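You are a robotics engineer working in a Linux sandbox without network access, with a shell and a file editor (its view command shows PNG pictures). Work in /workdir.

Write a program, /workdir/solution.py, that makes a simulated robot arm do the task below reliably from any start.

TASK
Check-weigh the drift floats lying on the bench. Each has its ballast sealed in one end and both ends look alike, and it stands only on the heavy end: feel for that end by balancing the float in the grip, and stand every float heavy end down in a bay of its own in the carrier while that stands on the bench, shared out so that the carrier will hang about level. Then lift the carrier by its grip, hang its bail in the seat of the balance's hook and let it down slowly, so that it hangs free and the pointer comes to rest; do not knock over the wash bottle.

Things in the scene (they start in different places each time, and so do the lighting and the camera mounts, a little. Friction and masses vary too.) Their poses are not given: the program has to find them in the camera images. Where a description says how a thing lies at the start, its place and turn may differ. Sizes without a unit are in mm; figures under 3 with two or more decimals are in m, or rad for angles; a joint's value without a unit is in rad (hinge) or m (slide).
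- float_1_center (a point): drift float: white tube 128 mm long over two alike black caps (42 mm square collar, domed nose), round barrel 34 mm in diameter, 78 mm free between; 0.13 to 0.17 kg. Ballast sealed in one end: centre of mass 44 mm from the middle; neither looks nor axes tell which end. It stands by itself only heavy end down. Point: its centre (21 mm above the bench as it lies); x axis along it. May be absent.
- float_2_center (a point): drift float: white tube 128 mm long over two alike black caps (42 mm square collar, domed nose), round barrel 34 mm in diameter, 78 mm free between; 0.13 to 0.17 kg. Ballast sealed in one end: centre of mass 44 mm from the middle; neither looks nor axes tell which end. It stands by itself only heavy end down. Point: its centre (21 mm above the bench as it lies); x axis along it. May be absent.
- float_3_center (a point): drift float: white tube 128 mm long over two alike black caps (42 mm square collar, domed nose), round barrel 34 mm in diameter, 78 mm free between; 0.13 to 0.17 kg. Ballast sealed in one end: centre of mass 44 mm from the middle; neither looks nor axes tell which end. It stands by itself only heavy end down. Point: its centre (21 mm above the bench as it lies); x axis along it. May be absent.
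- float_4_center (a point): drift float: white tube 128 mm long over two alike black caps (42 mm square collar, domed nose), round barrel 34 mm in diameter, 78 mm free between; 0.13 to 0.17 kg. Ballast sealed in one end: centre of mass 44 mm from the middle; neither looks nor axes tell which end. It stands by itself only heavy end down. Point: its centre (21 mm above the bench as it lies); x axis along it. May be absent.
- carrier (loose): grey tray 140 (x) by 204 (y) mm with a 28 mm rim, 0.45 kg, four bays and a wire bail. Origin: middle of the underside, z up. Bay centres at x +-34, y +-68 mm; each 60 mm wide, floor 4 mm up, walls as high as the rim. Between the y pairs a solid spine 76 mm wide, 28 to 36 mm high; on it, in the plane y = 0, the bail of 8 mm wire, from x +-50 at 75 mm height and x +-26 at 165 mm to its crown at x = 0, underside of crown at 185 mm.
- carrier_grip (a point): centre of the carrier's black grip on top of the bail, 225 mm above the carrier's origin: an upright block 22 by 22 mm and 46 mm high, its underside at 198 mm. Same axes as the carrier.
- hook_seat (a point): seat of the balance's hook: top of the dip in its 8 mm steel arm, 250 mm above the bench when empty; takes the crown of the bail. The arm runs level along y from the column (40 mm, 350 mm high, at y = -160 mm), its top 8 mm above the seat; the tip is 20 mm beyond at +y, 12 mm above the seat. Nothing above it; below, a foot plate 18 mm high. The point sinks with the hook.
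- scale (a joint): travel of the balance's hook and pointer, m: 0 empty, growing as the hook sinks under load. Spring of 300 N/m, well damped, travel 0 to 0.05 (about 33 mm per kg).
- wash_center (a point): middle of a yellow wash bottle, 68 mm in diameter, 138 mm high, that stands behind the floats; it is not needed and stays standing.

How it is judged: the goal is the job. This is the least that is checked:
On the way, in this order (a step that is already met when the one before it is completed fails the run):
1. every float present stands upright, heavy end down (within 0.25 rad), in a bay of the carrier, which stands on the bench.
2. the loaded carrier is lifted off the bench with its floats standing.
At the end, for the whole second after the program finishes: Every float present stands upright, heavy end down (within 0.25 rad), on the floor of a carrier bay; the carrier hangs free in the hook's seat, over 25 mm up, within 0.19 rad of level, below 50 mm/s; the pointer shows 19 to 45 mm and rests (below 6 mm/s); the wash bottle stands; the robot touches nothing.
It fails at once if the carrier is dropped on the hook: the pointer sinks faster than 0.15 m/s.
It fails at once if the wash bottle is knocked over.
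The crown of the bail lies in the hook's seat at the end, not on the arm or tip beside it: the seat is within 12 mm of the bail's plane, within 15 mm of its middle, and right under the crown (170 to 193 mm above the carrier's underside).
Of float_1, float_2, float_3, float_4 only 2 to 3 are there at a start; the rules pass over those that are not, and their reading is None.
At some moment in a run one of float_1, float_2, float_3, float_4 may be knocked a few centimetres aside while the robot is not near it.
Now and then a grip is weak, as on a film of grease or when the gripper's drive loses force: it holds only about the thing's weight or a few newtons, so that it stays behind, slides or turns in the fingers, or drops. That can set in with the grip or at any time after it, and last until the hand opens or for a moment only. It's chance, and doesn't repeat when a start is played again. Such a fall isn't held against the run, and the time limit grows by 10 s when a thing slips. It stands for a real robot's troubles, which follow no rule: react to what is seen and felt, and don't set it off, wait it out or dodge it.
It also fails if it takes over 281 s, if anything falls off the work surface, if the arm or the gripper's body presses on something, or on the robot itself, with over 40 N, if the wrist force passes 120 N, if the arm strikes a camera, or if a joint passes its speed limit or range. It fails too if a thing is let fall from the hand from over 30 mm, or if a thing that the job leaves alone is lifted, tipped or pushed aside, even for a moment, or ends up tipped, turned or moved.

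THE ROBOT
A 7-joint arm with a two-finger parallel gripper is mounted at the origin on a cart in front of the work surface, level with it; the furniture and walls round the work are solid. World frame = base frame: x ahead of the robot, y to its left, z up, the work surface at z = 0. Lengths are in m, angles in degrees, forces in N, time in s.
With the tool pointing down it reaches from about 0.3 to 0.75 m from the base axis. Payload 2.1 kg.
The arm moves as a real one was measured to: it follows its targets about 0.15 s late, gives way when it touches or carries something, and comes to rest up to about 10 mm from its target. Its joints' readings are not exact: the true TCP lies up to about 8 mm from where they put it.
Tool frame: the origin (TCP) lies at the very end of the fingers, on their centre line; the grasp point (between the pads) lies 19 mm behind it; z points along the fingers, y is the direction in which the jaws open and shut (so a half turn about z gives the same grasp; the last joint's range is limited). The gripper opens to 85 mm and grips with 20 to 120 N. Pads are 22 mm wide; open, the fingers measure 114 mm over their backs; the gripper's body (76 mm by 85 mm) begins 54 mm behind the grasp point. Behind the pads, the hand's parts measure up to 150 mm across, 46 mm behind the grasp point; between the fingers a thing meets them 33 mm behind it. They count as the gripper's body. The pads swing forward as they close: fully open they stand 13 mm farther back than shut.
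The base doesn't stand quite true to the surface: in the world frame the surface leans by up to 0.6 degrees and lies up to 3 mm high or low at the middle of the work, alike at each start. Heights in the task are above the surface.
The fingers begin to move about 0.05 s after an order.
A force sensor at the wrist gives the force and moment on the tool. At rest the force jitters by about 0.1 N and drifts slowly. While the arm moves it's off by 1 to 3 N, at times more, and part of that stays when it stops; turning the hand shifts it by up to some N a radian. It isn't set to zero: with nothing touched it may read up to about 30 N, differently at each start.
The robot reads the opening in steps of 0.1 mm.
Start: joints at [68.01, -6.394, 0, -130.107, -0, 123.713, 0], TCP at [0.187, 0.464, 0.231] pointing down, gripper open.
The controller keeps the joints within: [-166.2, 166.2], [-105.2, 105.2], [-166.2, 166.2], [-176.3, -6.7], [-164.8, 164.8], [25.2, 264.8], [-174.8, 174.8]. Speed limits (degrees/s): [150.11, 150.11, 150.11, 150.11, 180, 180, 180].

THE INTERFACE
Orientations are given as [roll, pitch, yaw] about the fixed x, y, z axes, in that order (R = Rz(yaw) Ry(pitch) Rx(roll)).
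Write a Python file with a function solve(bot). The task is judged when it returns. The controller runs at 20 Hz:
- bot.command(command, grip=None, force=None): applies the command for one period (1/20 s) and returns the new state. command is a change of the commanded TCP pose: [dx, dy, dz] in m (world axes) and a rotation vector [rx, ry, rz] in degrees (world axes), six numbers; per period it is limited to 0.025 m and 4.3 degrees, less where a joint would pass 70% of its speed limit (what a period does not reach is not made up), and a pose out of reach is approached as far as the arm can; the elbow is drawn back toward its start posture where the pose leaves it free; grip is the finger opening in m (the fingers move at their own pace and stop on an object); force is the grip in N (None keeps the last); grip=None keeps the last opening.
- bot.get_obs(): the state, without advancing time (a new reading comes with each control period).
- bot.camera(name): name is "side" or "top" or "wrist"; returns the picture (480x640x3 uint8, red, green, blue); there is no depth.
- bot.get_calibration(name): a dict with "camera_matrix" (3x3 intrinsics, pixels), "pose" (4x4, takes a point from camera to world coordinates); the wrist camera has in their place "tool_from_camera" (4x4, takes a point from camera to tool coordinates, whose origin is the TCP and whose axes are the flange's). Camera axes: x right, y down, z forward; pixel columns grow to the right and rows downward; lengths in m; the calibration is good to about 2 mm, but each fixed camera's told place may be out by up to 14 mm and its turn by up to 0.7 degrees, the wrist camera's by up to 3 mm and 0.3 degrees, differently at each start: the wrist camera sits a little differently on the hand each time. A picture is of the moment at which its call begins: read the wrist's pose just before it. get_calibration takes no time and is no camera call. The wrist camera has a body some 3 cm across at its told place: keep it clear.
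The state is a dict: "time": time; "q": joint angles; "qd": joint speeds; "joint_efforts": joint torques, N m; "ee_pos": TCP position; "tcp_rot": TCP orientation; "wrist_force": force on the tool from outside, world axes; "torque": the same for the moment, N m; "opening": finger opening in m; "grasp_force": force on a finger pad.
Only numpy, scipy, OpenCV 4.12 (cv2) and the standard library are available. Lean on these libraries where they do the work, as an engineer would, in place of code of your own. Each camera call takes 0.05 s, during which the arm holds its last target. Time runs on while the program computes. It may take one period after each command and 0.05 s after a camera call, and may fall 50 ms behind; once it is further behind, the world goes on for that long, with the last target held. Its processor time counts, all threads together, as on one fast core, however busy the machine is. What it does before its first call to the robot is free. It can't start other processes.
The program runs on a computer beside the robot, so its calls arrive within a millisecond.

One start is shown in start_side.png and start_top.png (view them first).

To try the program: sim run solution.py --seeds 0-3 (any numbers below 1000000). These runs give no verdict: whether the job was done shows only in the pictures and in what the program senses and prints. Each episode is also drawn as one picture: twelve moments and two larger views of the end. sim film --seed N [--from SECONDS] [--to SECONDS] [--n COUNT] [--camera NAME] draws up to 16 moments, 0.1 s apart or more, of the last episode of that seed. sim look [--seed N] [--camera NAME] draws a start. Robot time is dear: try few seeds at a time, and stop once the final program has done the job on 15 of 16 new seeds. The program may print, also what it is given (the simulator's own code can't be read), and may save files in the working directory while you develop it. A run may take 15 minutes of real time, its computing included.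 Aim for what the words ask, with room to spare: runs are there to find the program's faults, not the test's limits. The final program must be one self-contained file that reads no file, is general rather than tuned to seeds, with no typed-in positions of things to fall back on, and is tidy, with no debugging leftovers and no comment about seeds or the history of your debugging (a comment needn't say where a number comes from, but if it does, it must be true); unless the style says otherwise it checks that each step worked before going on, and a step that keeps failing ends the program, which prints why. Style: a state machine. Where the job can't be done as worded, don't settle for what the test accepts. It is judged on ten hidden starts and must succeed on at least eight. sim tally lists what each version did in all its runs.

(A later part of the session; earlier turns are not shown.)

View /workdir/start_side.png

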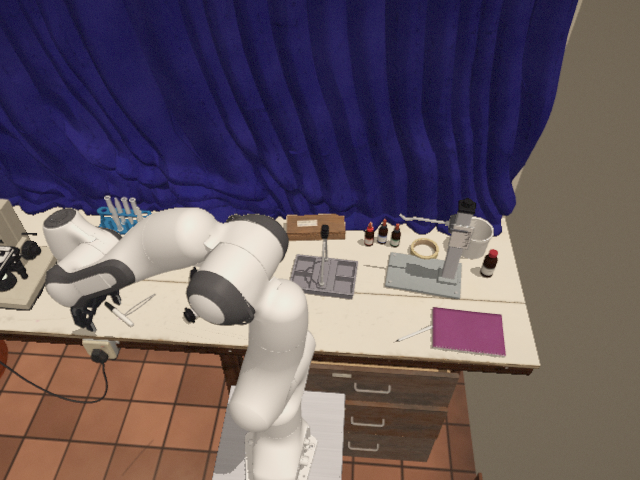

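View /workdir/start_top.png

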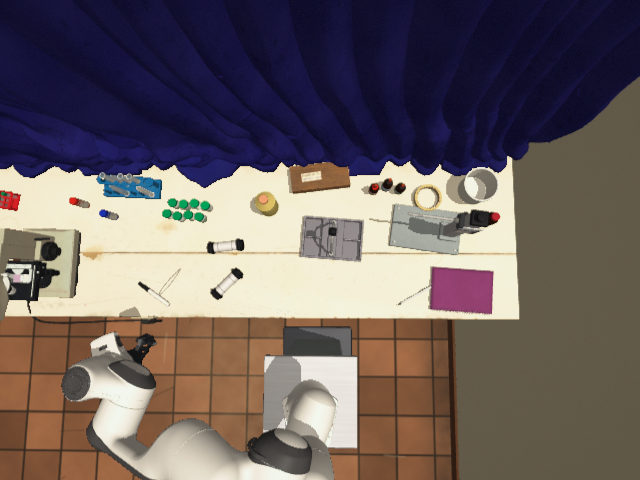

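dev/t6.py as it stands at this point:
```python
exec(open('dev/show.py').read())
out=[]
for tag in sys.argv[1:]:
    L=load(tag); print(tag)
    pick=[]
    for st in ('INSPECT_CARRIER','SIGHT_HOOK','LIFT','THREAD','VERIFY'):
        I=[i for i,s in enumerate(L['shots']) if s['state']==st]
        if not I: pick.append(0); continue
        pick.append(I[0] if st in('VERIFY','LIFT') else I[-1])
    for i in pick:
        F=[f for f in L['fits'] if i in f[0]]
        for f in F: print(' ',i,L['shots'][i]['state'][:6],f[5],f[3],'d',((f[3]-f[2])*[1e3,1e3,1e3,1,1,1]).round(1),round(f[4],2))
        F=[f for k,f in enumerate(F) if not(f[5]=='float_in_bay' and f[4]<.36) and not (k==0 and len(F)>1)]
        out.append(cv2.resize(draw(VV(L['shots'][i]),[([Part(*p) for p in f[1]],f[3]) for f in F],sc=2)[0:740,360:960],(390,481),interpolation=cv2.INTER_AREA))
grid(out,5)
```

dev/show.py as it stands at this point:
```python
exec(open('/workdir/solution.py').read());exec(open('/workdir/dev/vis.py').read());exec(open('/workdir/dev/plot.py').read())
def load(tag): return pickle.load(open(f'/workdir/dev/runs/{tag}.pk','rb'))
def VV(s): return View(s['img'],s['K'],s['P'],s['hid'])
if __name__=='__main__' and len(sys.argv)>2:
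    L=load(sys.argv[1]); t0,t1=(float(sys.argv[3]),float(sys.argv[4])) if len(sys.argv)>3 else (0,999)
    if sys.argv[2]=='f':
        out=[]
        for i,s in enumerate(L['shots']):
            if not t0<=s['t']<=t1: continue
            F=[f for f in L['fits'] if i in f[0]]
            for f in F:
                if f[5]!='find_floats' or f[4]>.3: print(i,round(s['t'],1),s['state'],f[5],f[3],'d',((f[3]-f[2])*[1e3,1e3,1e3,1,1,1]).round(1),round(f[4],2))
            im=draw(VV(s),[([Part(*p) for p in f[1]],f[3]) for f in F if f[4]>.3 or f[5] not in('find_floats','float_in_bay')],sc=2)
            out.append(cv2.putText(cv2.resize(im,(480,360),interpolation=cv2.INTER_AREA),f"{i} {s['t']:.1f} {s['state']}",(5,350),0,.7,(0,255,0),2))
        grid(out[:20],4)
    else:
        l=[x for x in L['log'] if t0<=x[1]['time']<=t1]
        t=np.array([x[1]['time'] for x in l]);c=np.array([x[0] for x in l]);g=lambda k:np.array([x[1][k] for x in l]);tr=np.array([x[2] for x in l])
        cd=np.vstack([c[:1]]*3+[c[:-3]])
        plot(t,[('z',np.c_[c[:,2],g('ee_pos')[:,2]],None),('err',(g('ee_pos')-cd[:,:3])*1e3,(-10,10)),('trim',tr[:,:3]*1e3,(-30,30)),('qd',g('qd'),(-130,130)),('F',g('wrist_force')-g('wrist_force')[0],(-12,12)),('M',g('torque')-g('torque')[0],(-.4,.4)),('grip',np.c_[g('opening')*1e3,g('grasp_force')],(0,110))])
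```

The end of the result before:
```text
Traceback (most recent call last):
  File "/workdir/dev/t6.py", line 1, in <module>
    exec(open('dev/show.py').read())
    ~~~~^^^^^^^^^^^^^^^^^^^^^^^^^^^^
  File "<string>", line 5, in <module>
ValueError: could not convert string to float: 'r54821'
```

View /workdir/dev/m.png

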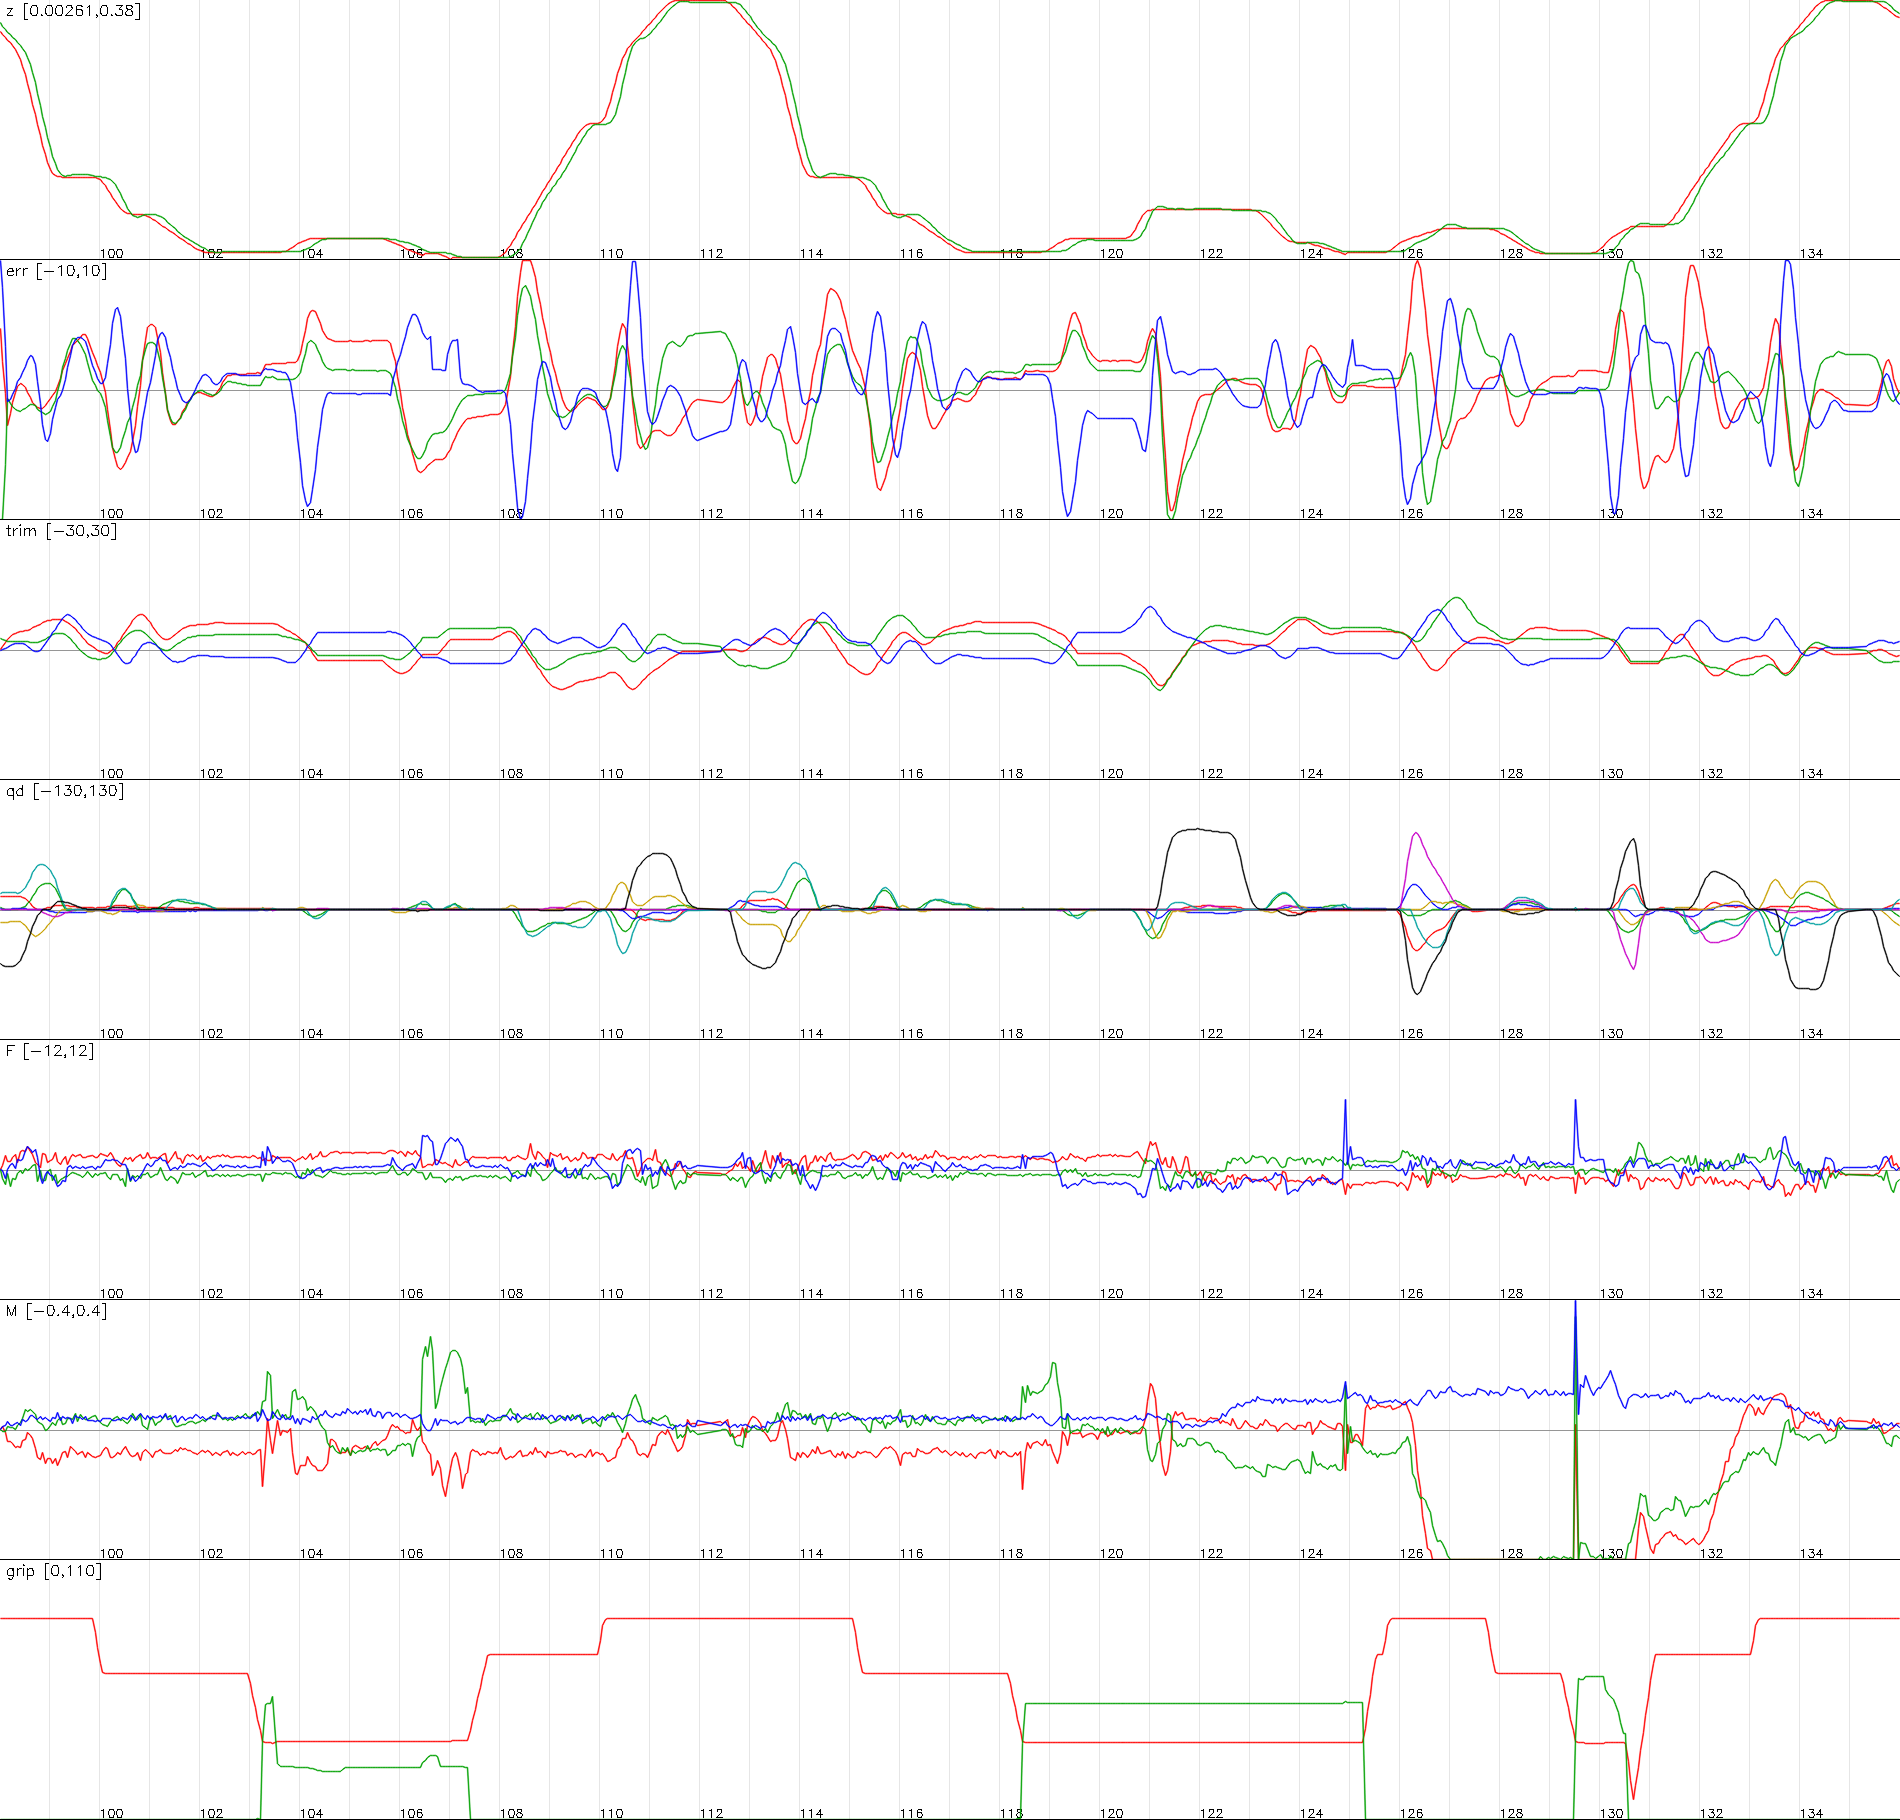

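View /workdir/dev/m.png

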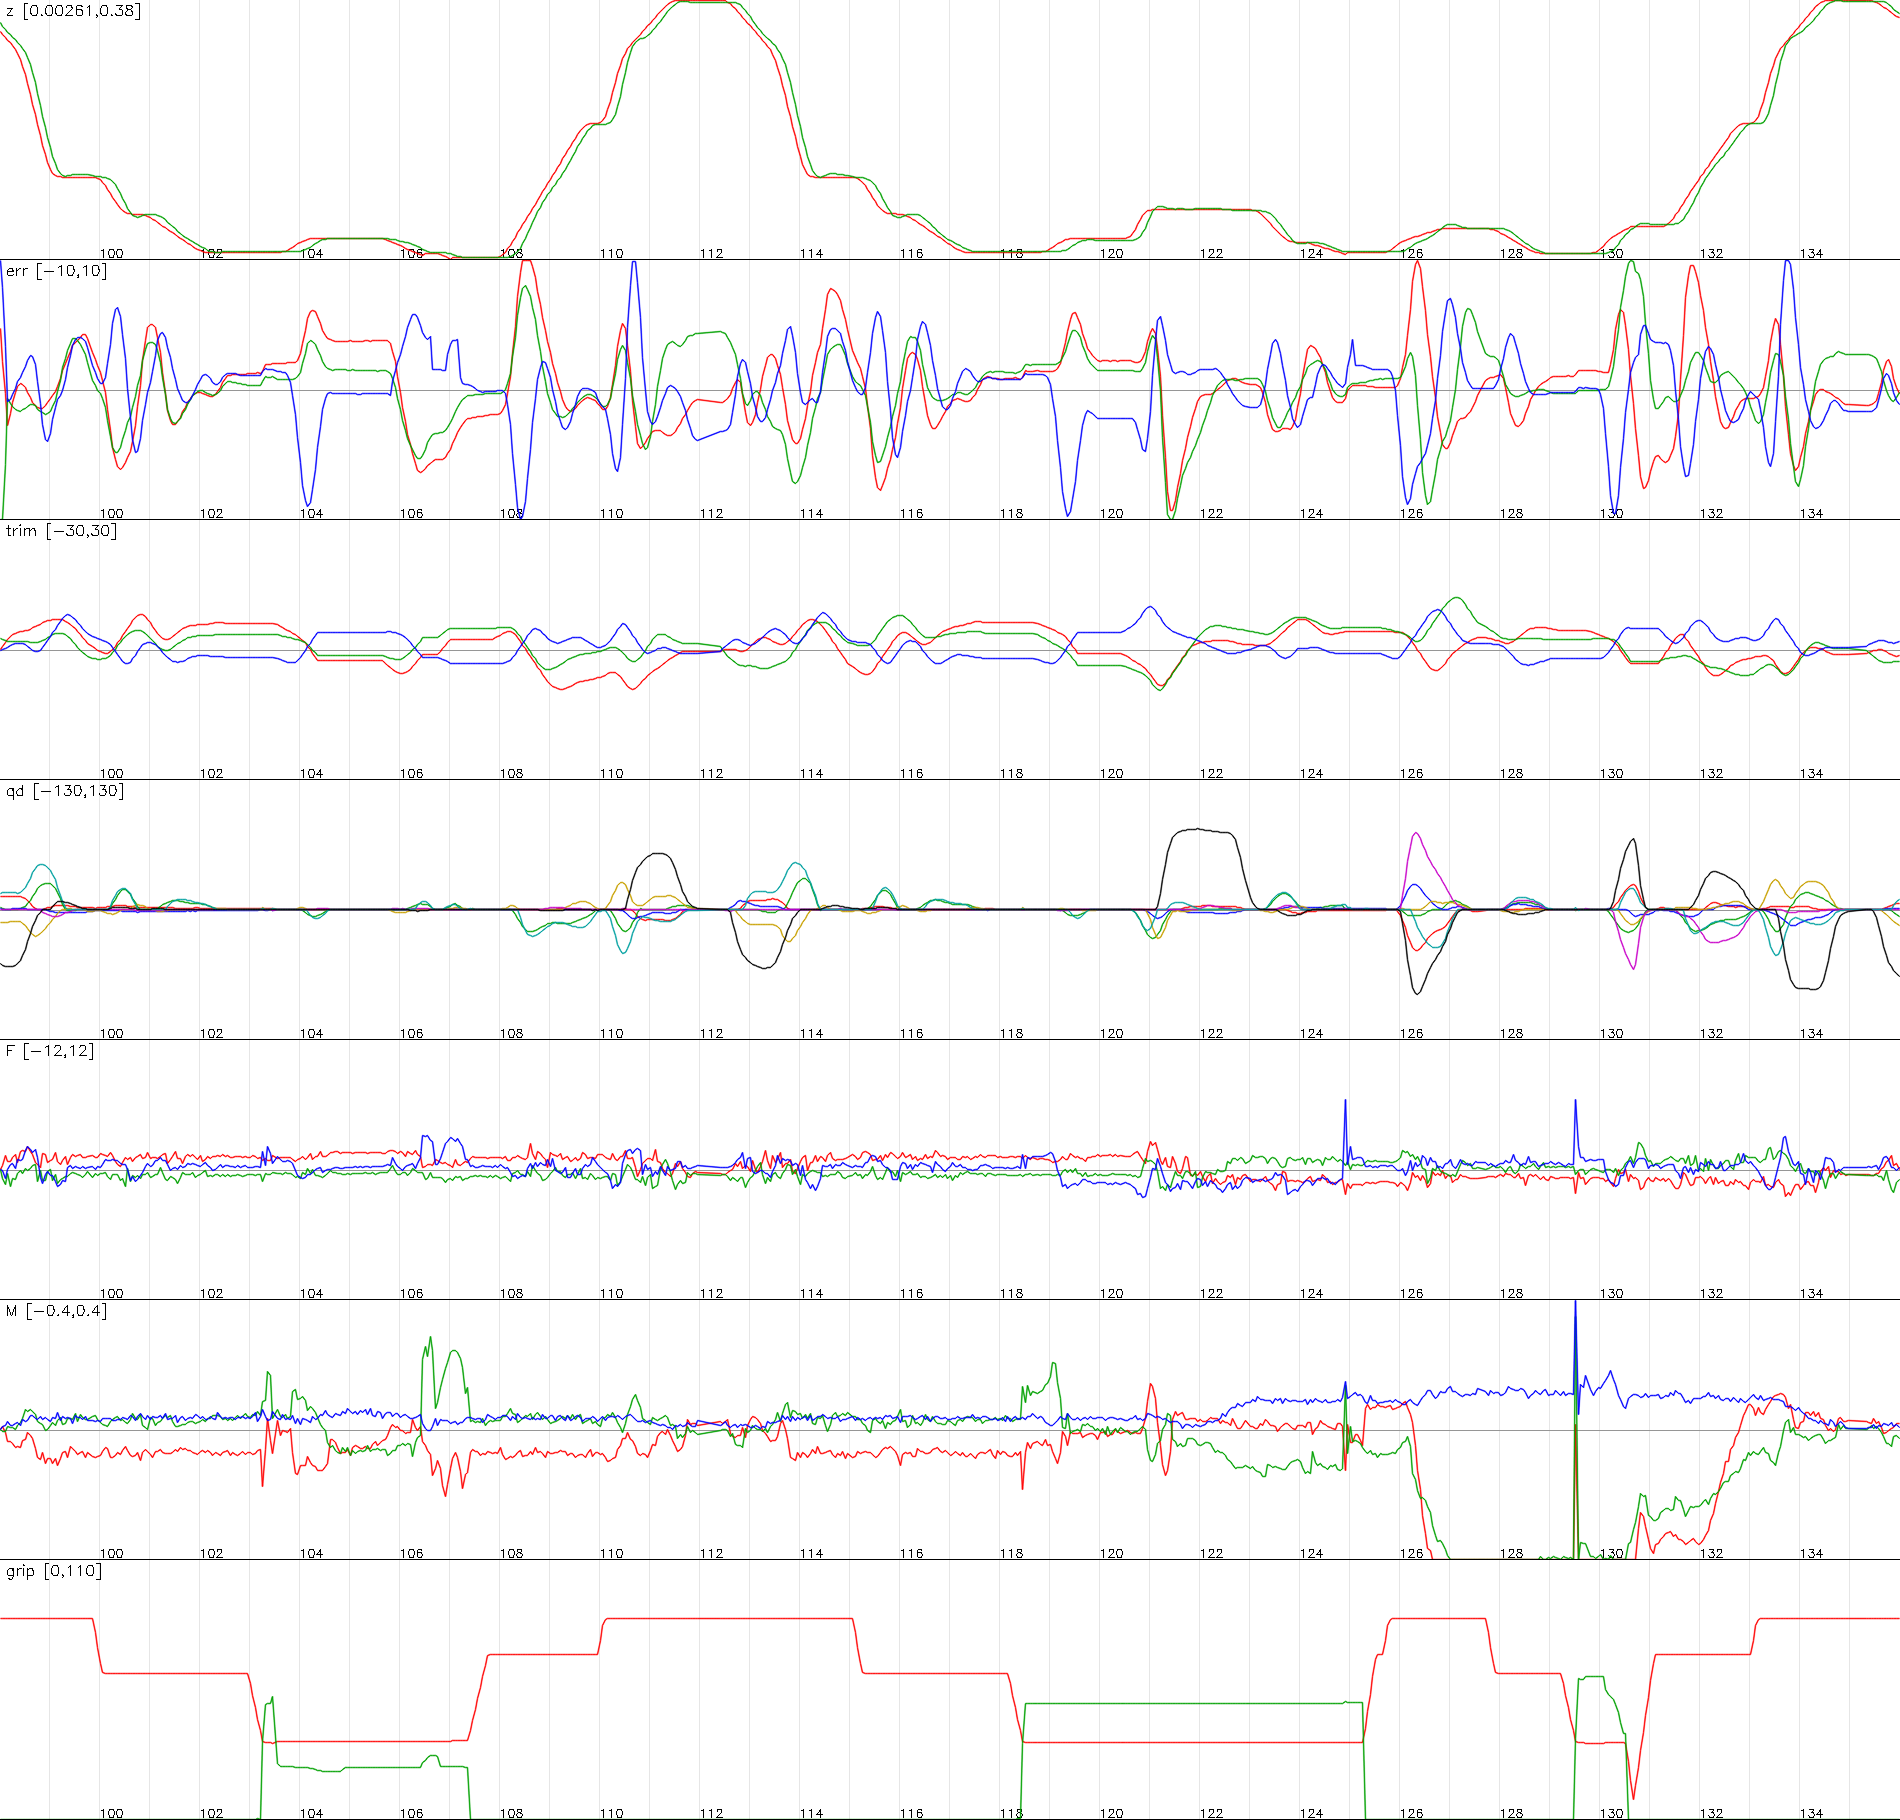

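```bash
cd /workdir; sed -i "s/if __name__=='__main__' and len(sys.argv)>2:/if sys.argv[0].endswith('show.py'):/" dev/show.py; python3 dev/t6.py r25630 r06810 r54821 r32760
```

View /workdir/dev/m.png

```text
r25630
  50 INSPEC find_tray [ 0.6144 -0.0988  0.0067 18.8243  0.      0.    ] d [ 0.3 -0.   1.8 -0.3  0.   0. ] 0.49
  50 INSPEC float_in_bay [ 0.6096 -0.1792  0.0729 18.826  -0.2241 -1.3214] d [ 0.3 -0.9 -1.8  0.  -0.2 -1.3] 0.66
  50 INSPEC float_in_bay [ 0.5665 -0.0488  0.0741 18.9391 -0.2735 -1.0221] d [ 0.2 -0.4 -0.6  0.1 -0.3 -1. ] 0.47
  50 INSPEC float_in_bay [ 0.6617 -0.1357  0.0747 18.7647 -0.3015 -1.4337] d [ 0.3 -0.9 -0.  -0.1 -0.3 -1.4] 0.23
  50 INSPEC float_in_bay [ 0.6296 -0.0271  0.0746 18.601  -0.5282 -1.6131] d [ 0.   0.4 -0.1 -0.2 -0.5 -1.6] 0.49
  50 INSPEC find_tray [ 0.6144 -0.0986  0.0073 18.8405  0.      0.    ] d [0.  0.2 0.6 0.  0.  0. ] 0.54
  52 SIGHT_ sight_hook [ 0.587  -0.325   0.2529 -4.9488 -0.2072 -0.2674] d [-0.2 -0.1 -4.4 -0.3 -0.2 -0.3] 0.57
  52 SIGHT_ sight_hook [ 0.587  -0.3254  0.2527 -4.964  -0.2072 -0.2674] d [-0.  -0.4 -0.2 -0.   0.   0. ] 0.54
  53 LIFT find_grip [ 0.6108 -0.0907  0.0073 18.8405  0.      0.    ] d [ 0.6 -0.5  0.   0.   0.   0. ] 0.45
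  56 THREAD sight [ 0.6147 -0.0991  0.0067 18.7031  0.      0.    ] d [ 0.2 -0.2  0.  -0.2  0.   0. ] 0.39
  57 VERIFY find_tray [ 0.5884 -0.3378  0.039  -6.7436 -1.6219 -3.5308] d [-0.1 -0.2  1.5 -0.3  0.   0. ] 0.37
  57 VERIFY float_in_bay [ 0.5514 -0.4082  0.1096 -4.8515 -2.6794 -8.4411] d [ 0.5 -1.  -0.2  1.9 -0.  -2.6] 0.58
  57 VERIFY float_in_bay [ 0.5647 -0.2708  0.101  -5.0201 -2.6922 -8.6593] d [-0.4  2.4 -0.4 -0.5 -0.  -2.8] 0.6
  57 VERIFY float_in_bay [ 0.6168 -0.3967  0.1118 -5.5765 -2.606  -6.5704] d [ 0.4 -0.2  0.   1.1  0.1 -0.7] 0.27
  57 VERIFY float_in_bay [ 0.6315 -0.2769  0.1032 -5.3056 -2.4583 -8.3132] d [-0.2 -1.2 -0.2  1.4  0.2 -2.5] 0.58
  57 VERIFY find_grip [ 0.5914 -0.3407  0.039  -6.7436 -1.6219 -3.5308] d [-0.3  0.3  0.   0.   0.   0. ] 0.59
  57 VERIFY find_tray [ 0.5905 -0.3441  0.0436 -5.0207 -1.6219 -3.5308] d [-0.   0.1  4.6  0.2  0.   0. ] 0.48
r06810
  30 INSPEC find_tray [ 0.5883 -0.1272  0.0055 -4.482   0.      0.    ] d [ 0.2 -0.5  1.2  0.4  0.   0. ] 0.54
  30 INSPEC float_in_bay [ 0.5382 -0.1819  0.0735 -5.019   0.3757  0.2772] d [ 1.5  0.2  0.  -0.5  0.4  0.3] 0.24
  30 INSPEC float_in_bay [ 0.5588 -0.056   0.0661 -4.0473 -1.0878 -1.1646] d [-0.9  0.7 -7.4  0.4 -1.1 -1.2] 0.67
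  30 INSPEC float_in_bay [ 0.6165 -0.199   0.0713 -4.7956 -0.8583 -1.1963] d [ 0.6 -0.3 -2.2 -0.3 -0.9 -1.2] 0.72
  30 INSPEC float_in_bay [ 0.6247 -0.0651  0.0736 -4.231  -0.0427  0.0844] d [ 0.2 -0.   0.1  0.3 -0.   0.1] 0.34
  30 INSPEC find_tray [ 0.5882 -0.1271  0.0054 -4.5711  0.      0.    ] d [-0.1 -1.1 -0.1  0.7  0.   0. ] 0.56
  32 SIGHT_ sight_hook [ 0.5523 -0.2981  0.2538  2.1809  0.0825 -0.0903] d [ 0.3 -0.7 -0.9 -0.1  0.1 -0.1] 0.57
  32 SIGHT_ sight_hook [ 0.552  -0.2973  0.2548  2.3182  0.0825 -0.0903] d [-0.3  0.8  1.   0.1  0.   0. ] 0.53
  33 LIFT find_grip [ 0.5852 -0.1235  0.0054 -4.5711  0.      0.    ] d [0.2 0.5 0.  0.  0.  0. ] 0.43
  36 THREAD sight [ 0.5882 -0.125   0.0055 -4.2247  0.      0.    ] d [ 0.1 -0.  -1.3 -0.1  0.   0. ] 0.63
  37 VERIFY find_tray [ 0.5517 -0.2988  0.0457  2.2694  0.1095  0.3237] d [-0.3 -0.4  1.4 -0.   0.   0. ] 0.57
  37 VERIFY float_in_bay [ 0.5238 -0.3596  0.1135  2.1822 -0.7657  2.0529] d [ 0.4  0.7  0.1 -0.1 -0.9  1.5] 0.27
  37 VERIFY float_in_bay [ 0.5153 -0.2323  0.1053  2.328   0.1988  0.2207] d [-0.8  1.4 -8.9  0.1  0.  -0.3] 0.71
  37 VERIFY float_in_bay [ 0.5895 -0.3682  0.1106  2.0244  0.4707  0.5161] d [-0.1 -0.3 -2.6 -0.2  0.3 -0. ] 0.68
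  37 VERIFY float_in_bay [ 0.5787 -0.2358  0.1141  2.2681  0.2043  0.5743] d [-0.  -0.4  0.  -0.   0.   0. ] 0.33
  37 VERIFY find_grip [ 0.5508 -0.2941  0.0457  2.2694  0.1095  0.3237] d [0.2 0.4 0.  0.  0.  0. ] 0.53
  37 VERIFY find_tray [ 0.5517 -0.2986  0.0455  2.1341  0.1095  0.3237] d [-0.  -0.9 -0.3  0.6  0.   0. ] 0.6
r54821
  28 INSPEC find_tray [ 0.5714 -0.0196 -0.0026 -6.5169  0.      0.    ] d [-0.9  1.   4.7 -0.4  0.   0. ] 0.46
  28 INSPEC float_in_bay [ 0.5211 -0.0732  0.0655 -7.6275 -1.02   -0.5425] d [ 0.6  0.6  0.1  1.4 -1.  -0.5] 0.68
  28 INSPEC float_in_bay [ 0.5375  0.0421  0.0655 -8.0001  0.0807  0.1701] d [0.3 0.4 0.1 0.9 0.1 0.2] 0.26
  28 INSPEC float_in_bay [ 0.6001 -0.0724  0.0655 -6.4961  1.3671  0.0422] d [-0.5 -0.2  0.1  0.   1.4  0. ] 0.23
  28 INSPEC float_in_bay [ 0.6091  0.0471  0.066  -6.1183 -0.1495 -1.2595] d [ 0.3 -1.1  0.6  0.4 -0.1 -1.3] 0.71
  28 INSPEC find_tray [ 0.5699 -0.0192  0.0019 -5.9185  0.      0.    ] d [ 0.9  0.4  4.5 -0.2  0.   0. ] 0.5
  30 SIGHT_ sight_hook [ 0.5609 -0.3244  0.2532  3.6596  0.0102 -0.3426] d [ 0.5 -0.5 10.3  0.4  0.  -0.3] 0.58
  30 SIGHT_ sight_hook [ 0.5607 -0.3262  0.2538  3.8922  0.0102 -0.3426] d [-0.1 -1.8  0.5  0.2  0.   0. ] 0.49
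  31 LIFT find_grip [ 0.5676 -0.0103  0.0019 -5.9185  0.      0.    ] d [-0.2 -0.6  0.   0.   0.   0. ] 0.41
  34 THREAD sight [ 0.5696 -0.019   0.0065 -6.2999  0.      0.    ] d [-0.2  0.5 -0.7  0.1  0.   0. ] 0.41
  35 VERIFY find_tray [ 0.5655 -0.3318  0.0489  3.7864 -0.883  -0.8378] d [-0.8 -0.9  5.  -0.8  0.   0. ] 0.44
  35 VERIFY float_in_bay [ 0.5255 -0.3951  0.1095  1.8921 -2.5656 -1.1118] d [-0.5 -2.1 -7.8  2.5 -1.1  0.3] 0.69
  35 VERIFY float_in_bay [ 0.5311 -0.2741  0.1154  4.133  -1.3782 -3.6172] d [ 0.4 -1.4  0.1  0.3  0.1 -2.2] 0.25
  35 VERIFY float_in_bay [ 0.5998 -0.3775  0.1183 -5.5923 -1.1026 -2.0185] d [-0.4 -0.8 -0.  -2.9  0.4 -0.6] 0.17
  35 VERIFY float_in_bay [ 0.5903 -0.2617  0.1158  4.4355 -2.1071 -1.0906] d [-0.2  0.3 -0.5 -1.5 -0.7  0.3] 0.7
  35 VERIFY find_grip [ 0.5645 -0.3278  0.0489  3.7864 -0.883  -0.8378] d [0.1 0.8 0.  0.  0.  0. ] 0.51
  35 VERIFY find_tray [ 0.5655 -0.3317  0.0488  3.722  -0.883  -0.8378] d [ 0.   0.1 -0.  -0.1  0.   0. ] 0.47
r32760
  28 INSPEC find_tray [ 0.6141 -0.0859  0.0039 -7.2696  0.      0.    ] d [ 0.5  0.5  2.2 -0.1  0.   0. ] 0.54
  28 INSPEC float_in_bay [ 0.5707 -0.1496  0.0681 -5.7087 -0.978  -0.8358] d [-0.  -1.6 -3.8  1.6 -1.  -0.8] 0.61
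  28 INSPEC float_in_bay [ 0.5868 -0.0106  0.0719 -7.4314 -0.0033  1.1003] d [-0.2  0.5  0.  -0.2 -0.   1.1] 0.28
  28 INSPEC float_in_bay [ 0.6428 -0.1432  0.0719 -7.3788  1.4132 -5.4133] d [-1.5  1.1 -0.  -0.1  1.4 -5.4] 0.29
  28 INSPEC float_in_bay [ 0.656  -0.0215  0.0667 -7.4053 -0.6155 -1.0541] d [ 0.5  0.3 -5.2 -0.1 -0.6 -1.1] 0.63
  28 INSPEC find_tray [ 0.6141 -0.0858  0.0042 -7.2397  0.      0.    ] d [-0.   0.1  0.3  0.8  0.   0. ] 0.57
  30 SIGHT_ sight_hook [ 0.5426 -0.3203  0.2486  6.9543  0.0551 -0.3644] d [-0.5  0.4 -5.6  0.2  0.1 -0.4] 0.57
  30 SIGHT_ sight_hook [ 0.5428 -0.3214  0.2481  7.1048  0.0551 -0.3644] d [ 0.1 -1.1 -0.5  0.2  0.   0. ] 0.51
  31 LIFT find_grip [ 0.6121 -0.0762  0.0042 -7.2397  0.      0.    ] d [0.2 0.2 0.  0.  0.  0. ] 0.39
  34 THREAD sight [ 0.6142 -0.0822  0.0035 -7.1855  0.      0.    ] d [-0.2  0.2  0.   0.1  0.   0. ] 0.63
  35 VERIFY find_tray [ 0.542  -0.3268  0.0304  7.2972  0.0239  0.1686] d [-0.6  0.8 -7.1  0.2  0.   0. ] 0.52
  35 VERIFY float_in_bay [ 0.5191 -0.4023  0.1086 10.0321 -0.8521 -0.1667] d [ 0.2  3.3 10.4  2.7 -0.9 -0.4] 0.63
  35 VERIFY float_in_bay [ 0.498  -0.2646  0.0987  7.6019  0.0109 -0.3901] d [ 0.1 -0.6  0.   0.3 -0.  -0.7] 0.27
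  35 VERIFY float_in_bay [ 0.5849 -0.3765  0.0983  7.8285 -1.4929 -1.1031] d [ 1.4 -0.7  0.  -1.8 -1.5 -1.4] 0.29
  35 VERIFY float_in_bay [ 0.5698 -0.256   0.1043  8.8983 -0.334  -0.9105] d [-0.3 -1.5  5.7 -0.6 -0.4 -1.2] 0.62
  35 VERIFY find_grip [ 0.5425 -0.3259  0.0304  7.2972  0.0239  0.1686] d [-0.7 -0.2  0.   0.   0.   0. ] 0.44
  35 VERIFY find_tray [ 0.542  -0.3271  0.0302  7.1984  0.0239  0.1686] d [-0.1 -0.2 -0.2 -0.1  0.   0. ] 0.57
```

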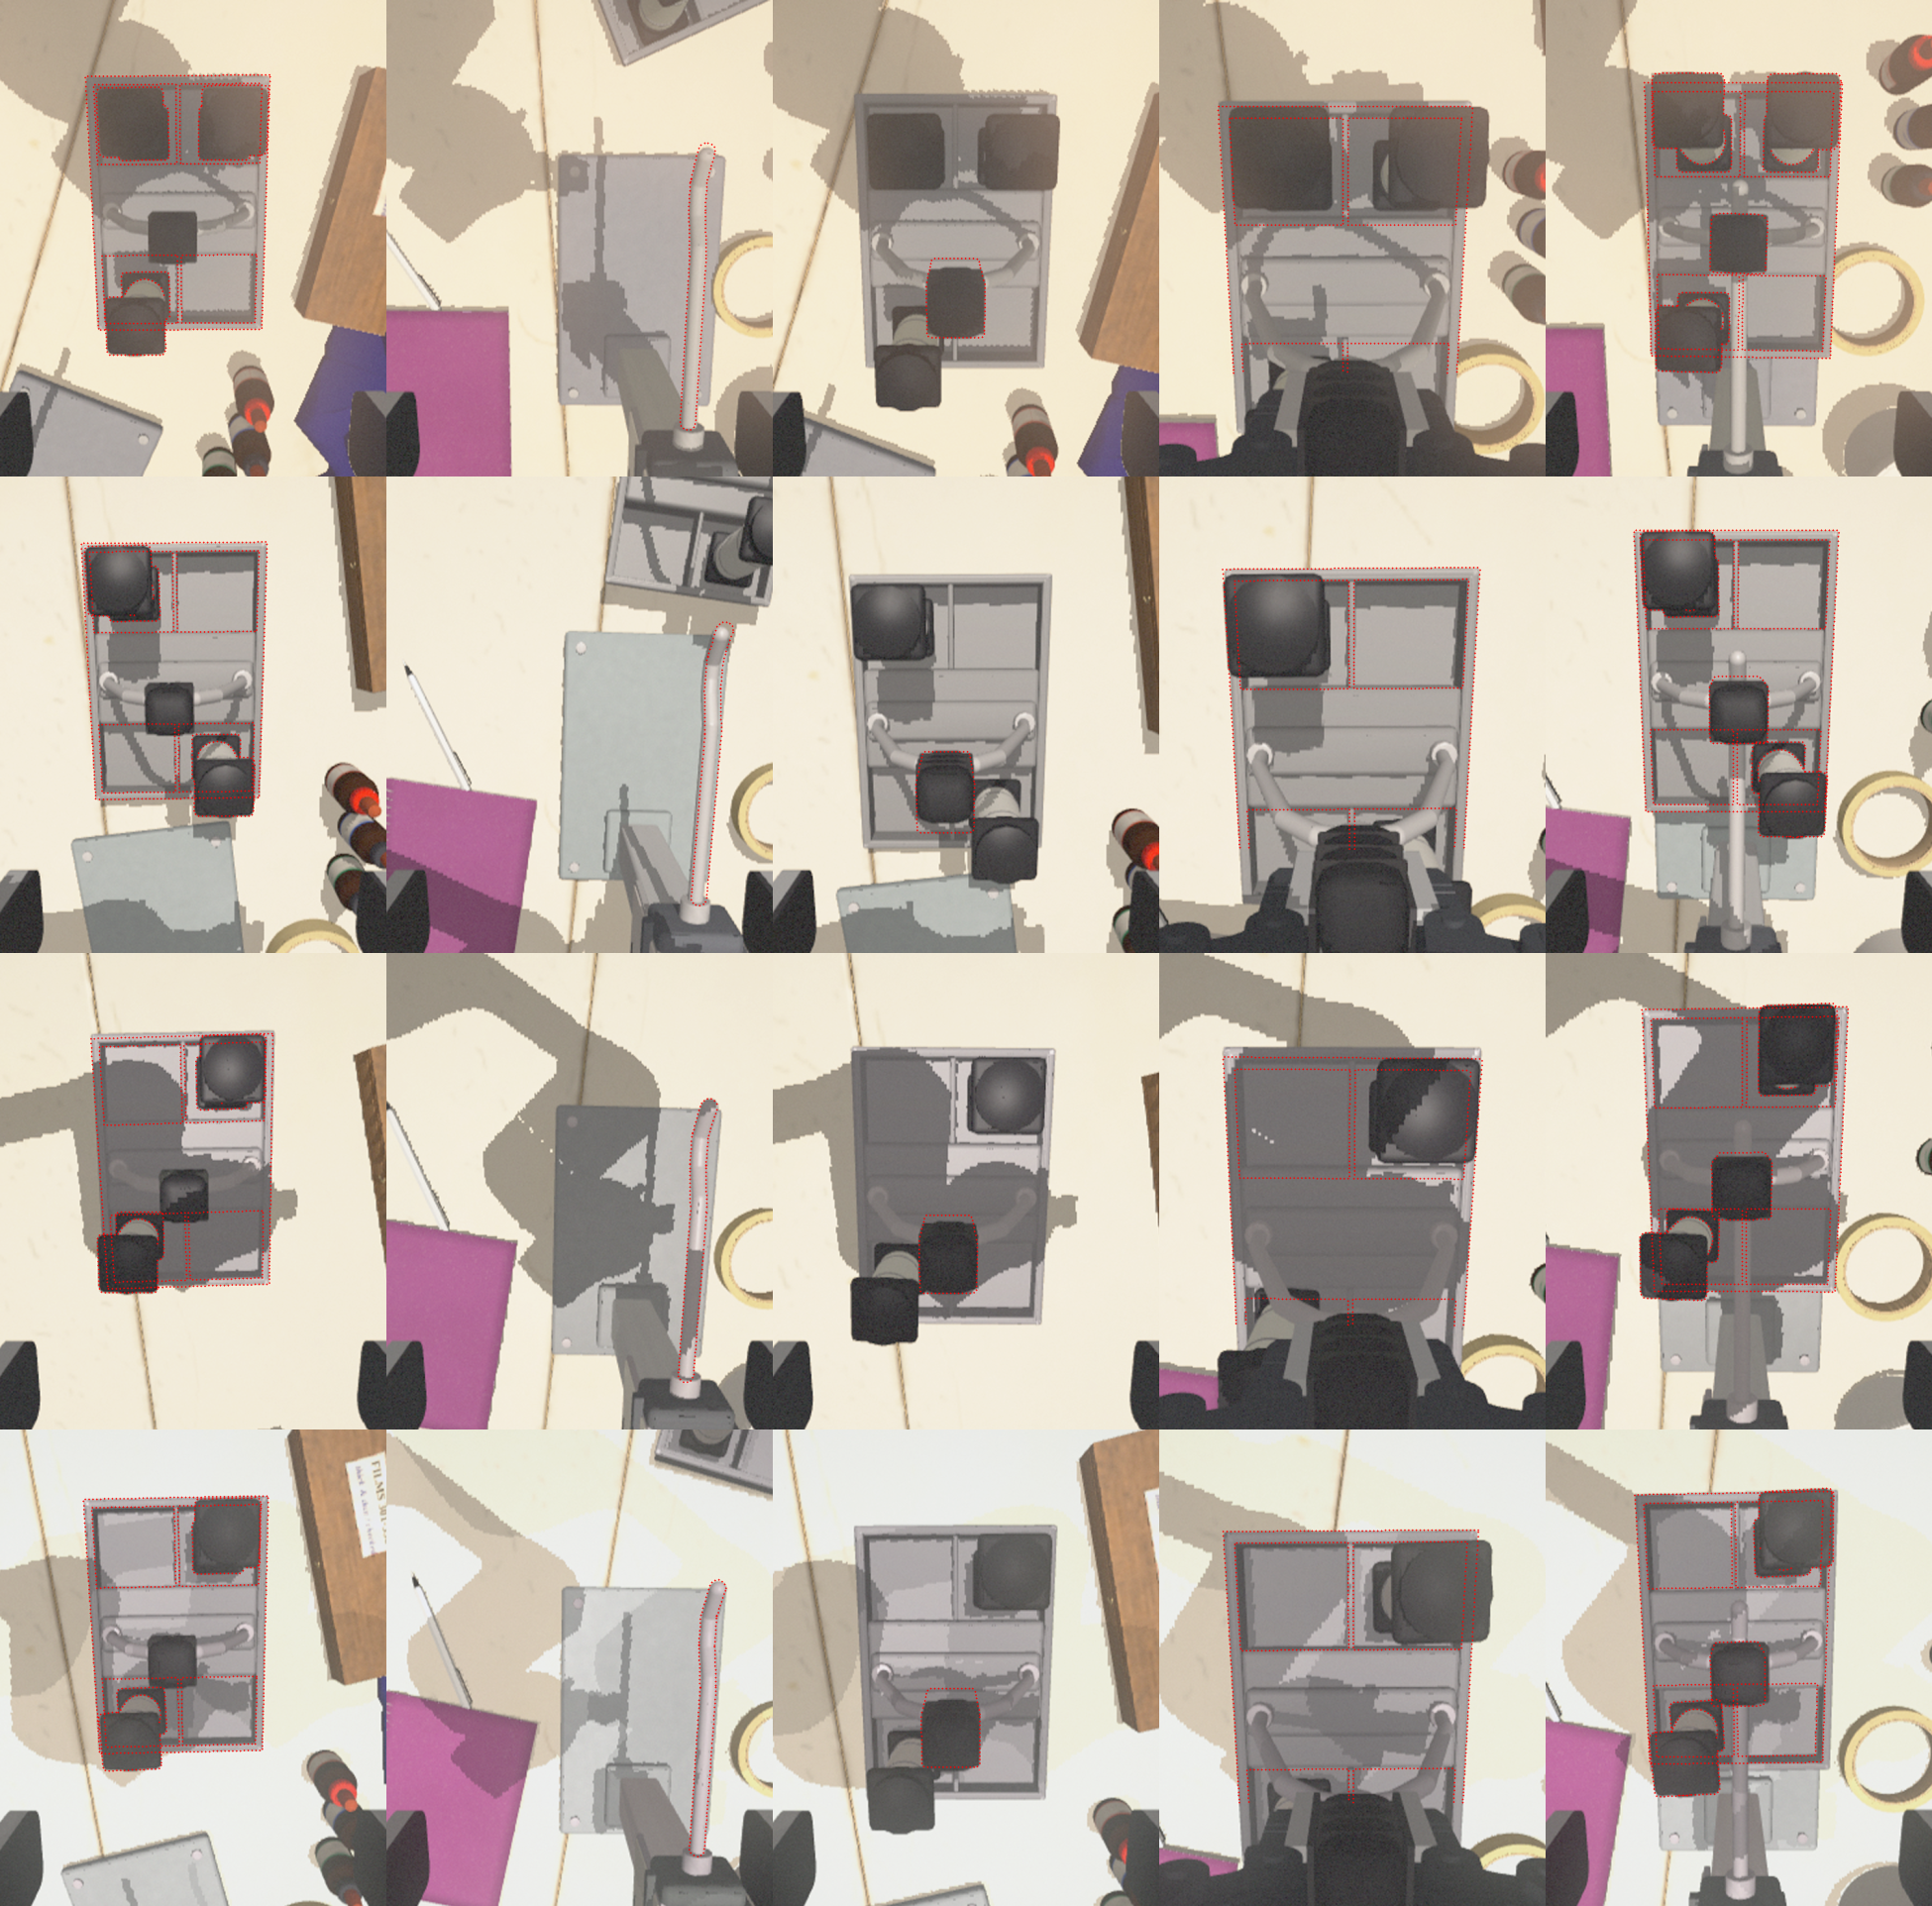

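```bash
cd /workdir; cat > dev/t7.py <<'E'
exec(open('dev/show.py').read())
import os
runs=[load(os.path.basename(f)[:-3]) for f in sorted(glob.glob('dev/runs/*.pk'))]
G=[(VV(L['shots'][f[0][0]]),f[3]) for L in runs for f in L['fits'] if f[5]=='find_grip' and L['shots'][f[0][0]]['state']=='LIFT']
res=[]
for h,z0,z1,bev in product((10.5,11.2),(200,204,208,212),(240,243,246),(0,)):
    sh=[part(rounded_square(h,2,z0)+rounded_square(h,2,z1),dark=True)]
    r=[refine([v],sh,search(v,sh,p,.006,0),[.004,.004,0,0,0,0]) for v,p in G]
    res.append((np.mean([x[1] for x in r]),h,z0,z1,[round(1000*(x[0][1]-p[1]),1) for x,(v,p) in zip(r,G)]))
for r in sorted(res)[::-1][:6]: print(r)
grid([draw(v,[(GRIP,p)],sc=6,crop=(480,600),gam=.45) for v,p in G],4)
base=TRAY
for name,sh in (('base',base),('dark+',base+[base[0]._replace(dark=True)])):
  print(name)
  for L in runs:
    for f in L['fits']:
        if f[5] in('find_tray','stow') and (f[5]=='stow' or f is [g for g in L['fits'] if g[0]==f[0] and g[5]=='find_tray'][-1]):
            v=VV(L['shots'][f[0][0]])
            if f[5]=='stow': continue
            for g in L['fits']:
                if g[0]==f[0] and g[5]=='float_in_bay' and g[4]>.4: v.hide(FLOAT,g[3])
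            R=[]
            for dz in (-.008,0,.008):
                p=f[3].copy(); p[2]+=dz; p=search(v,sh,p,.012,1); R.append(refine([v],sh,p,[.005,.005,.005,3,0,0]))
            print('  ',L['shots'][f[0][0]]['state'][:6],[(((r[0]-f[3])[:3]*1e3).round(1),round(float(r[1]),3)) for r in R])
E
python3 dev/t7.py
```

View /workdir/dev/m.png

```text
(np.float64(0.549811065196991), 10.5, 212, 240, [np.float64(2.5), np.float64(-1.5), np.float64(-2.6), np.float64(-1.1)])
(np.float64(0.5418480783700943), 10.5, 212, 243, [np.float64(3.0), np.float64(-1.0), np.float64(-2.3), np.float64(-0.7)])
(np.float64(0.5316620916128159), 10.5, 208, 240, [np.float64(1.9), np.float64(-1.9), np.float64(-3.2), np.float64(-1.7)])
(np.float64(0.5107998475432396), 11.2, 212, 240, [np.float64(2.1), np.float64(-2.4), np.float64(-3.1), np.float64(-1.2)])
(np.float64(0.4845336452126503), 10.5, 204, 240, [np.float64(1.7), np.float64(-1.6), np.float64(-3.8), np.float64(-2.0)])
(np.float64(0.4796261489391327), 10.5, 208, 243, [np.float64(3.4), np.float64(-0.6), np.float64(-2.9), np.float64(-1.0)])
base
   INSPEC [(array([  3.1,   1.8, -13.5]), 0.627), (array([-0., -0.,  0.]), 0.631), (array([ 0. , -0. ,  0.1]), 0.631)]
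   INSPEC [(array([  3.1,   1.4, -16.3]), 0.574), (array([ 0. , -0. , -0.1]), 0.564), (array([-0. , -0.1,  0.3]), 0.559)]
   VERIFY [(array([ -3. ,   1.9, -14.5]), 0.576), (array([-0., -0., -0.]), 0.599), (array([-0., -0., -0.]), 0.599)]
   INSPEC [(array([-0.,  0.,  0.]), 0.6), (array([0., 0., 0.]), 0.6), (array([0., 0., 0.]), 0.6)]
   INSPEC [(array([ 0., -0., -0.]), 0.544), (array([ 0., -0., -0.]), 0.544), (array([ 0., -0.,  0.]), 0.544)]
   VERIFY [(array([ 0. , -0.1, -0.2]), 0.476), (array([0. , 0. , 0.1]), 0.476), (array([-0. ,  0.1,  0.2]), 0.477)]
   INSPEC [(array([ -1.1,   2.6, -15.9]), 0.677), (array([ 0., -0.,  0.]), 0.658), (array([ 0., -0.,  0.]), 0.658)]
   INSPEC [(array([ 0.,  0., -0.]), 0.566), (array([-0., -0., -0.]), 0.565), (array([ 0., -0.,  0.]), 0.566)]
   VERIFY [(array([ -1.1,  -3.7, -10.7]), 0.532), (array([-0., -0., -0.]), 0.575), (array([ 3. , -1.6, 15.2]), 0.56)]
   INSPEC [(array([ 0.3, -0. , -0.5]), 0.534), (array([ 0.2, -0. , -0.3]), 0.534), (array([-3.5, -2.7, 13.9]), 0.558)]
   INSPEC [(array([-2. , -0.1, -4.9]), 0.469), (array([-0.,  0.,  0.]), 0.503), (array([0. , 2.4, 5.3]), 0.542)]
   VERIFY [(array([  3.3,  -3. , -15. ]), 0.45), (array([ 0.,  0., -0.]), 0.469), (array([ 0., -0.,  0.]), 0.467)]
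dark+
   INSPEC [(array([  4. ,   1.8, -15. ]), 0.584), (array([-0. , -0.2,  0.7]), 0.548), (array([-0.6, -6.8,  2.6]), 0.537)]
   INSPEC [(array([-3.5,  0.2, -8.7]), 0.488), (array([-0. , -0.1,  0.8]), 0.522), (array([-0.4, -1.7,  6.9]), 0.527)]
   VERIFY [(array([ -3.1,   1.9, -14.7]), 0.551), (array([ 0. , -0.1,  0.5]), 0.561), (array([ 0.3, -6.8,  2.1]), 0.506)]
   INSPEC [(array([-0. ,  0.1,  0.2]), 0.57), (array([-0. ,  0.1,  0.2]), 0.57), (array([-0. ,  0.1,  0.3]), 0.57)]
   INSPEC [(array([-0. , -0. ,  0.1]), 0.528), (array([-0. , -0. ,  0.1]), 0.528), (array([-0. , -0. ,  0.1]), 0.529)]
   VERIFY [(array([  2.8,   0.9, -14.3]), 0.441), (array([-0. ,  0. ,  0.3]), 0.437), (array([-0. ,  0.1,  0.4]), 0.441)]
   INSPEC [(array([ -1.1,   2.7, -15.9]), 0.636), (array([ 0. , -0. ,  0.2]), 0.625), (array([ 0. , -0. ,  0.2]), 0.625)]
   INSPEC [(array([-0.1, -0.7, -0.9]), 0.557), (array([-0. ,  0.1,  0.2]), 0.56), (array([-0. ,  0.1,  0.2]), 0.56)]
   VERIFY [(array([-0.1, -3.6, -8. ]), 0.517), (array([-0.1,  0. , -0. ]), 0.562), (array([ 3. , -1.6, 15.4]), 0.545)]
   INSPEC [(array([ 0.7,  0.1, -1.3]), 0.527), (array([ 0.7,  0.1, -1.3]), 0.527), (array([-3.5, -2.7, 14.2]), 0.54)]
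   INSPEC [(array([  2.3,  -2.5, -10.1]), 0.48), (array([-0. ,  0.9,  2.6]), 0.469), (array([0.1, 2.4, 5.5]), 0.535)]
   VERIFY [(array([  3.5,  -3.5, -15.7]), 0.419), (array([-0. , -0.1,  0.3]), 0.456), (array([-0. , -0.1,  0.3]), 0.456)]
```

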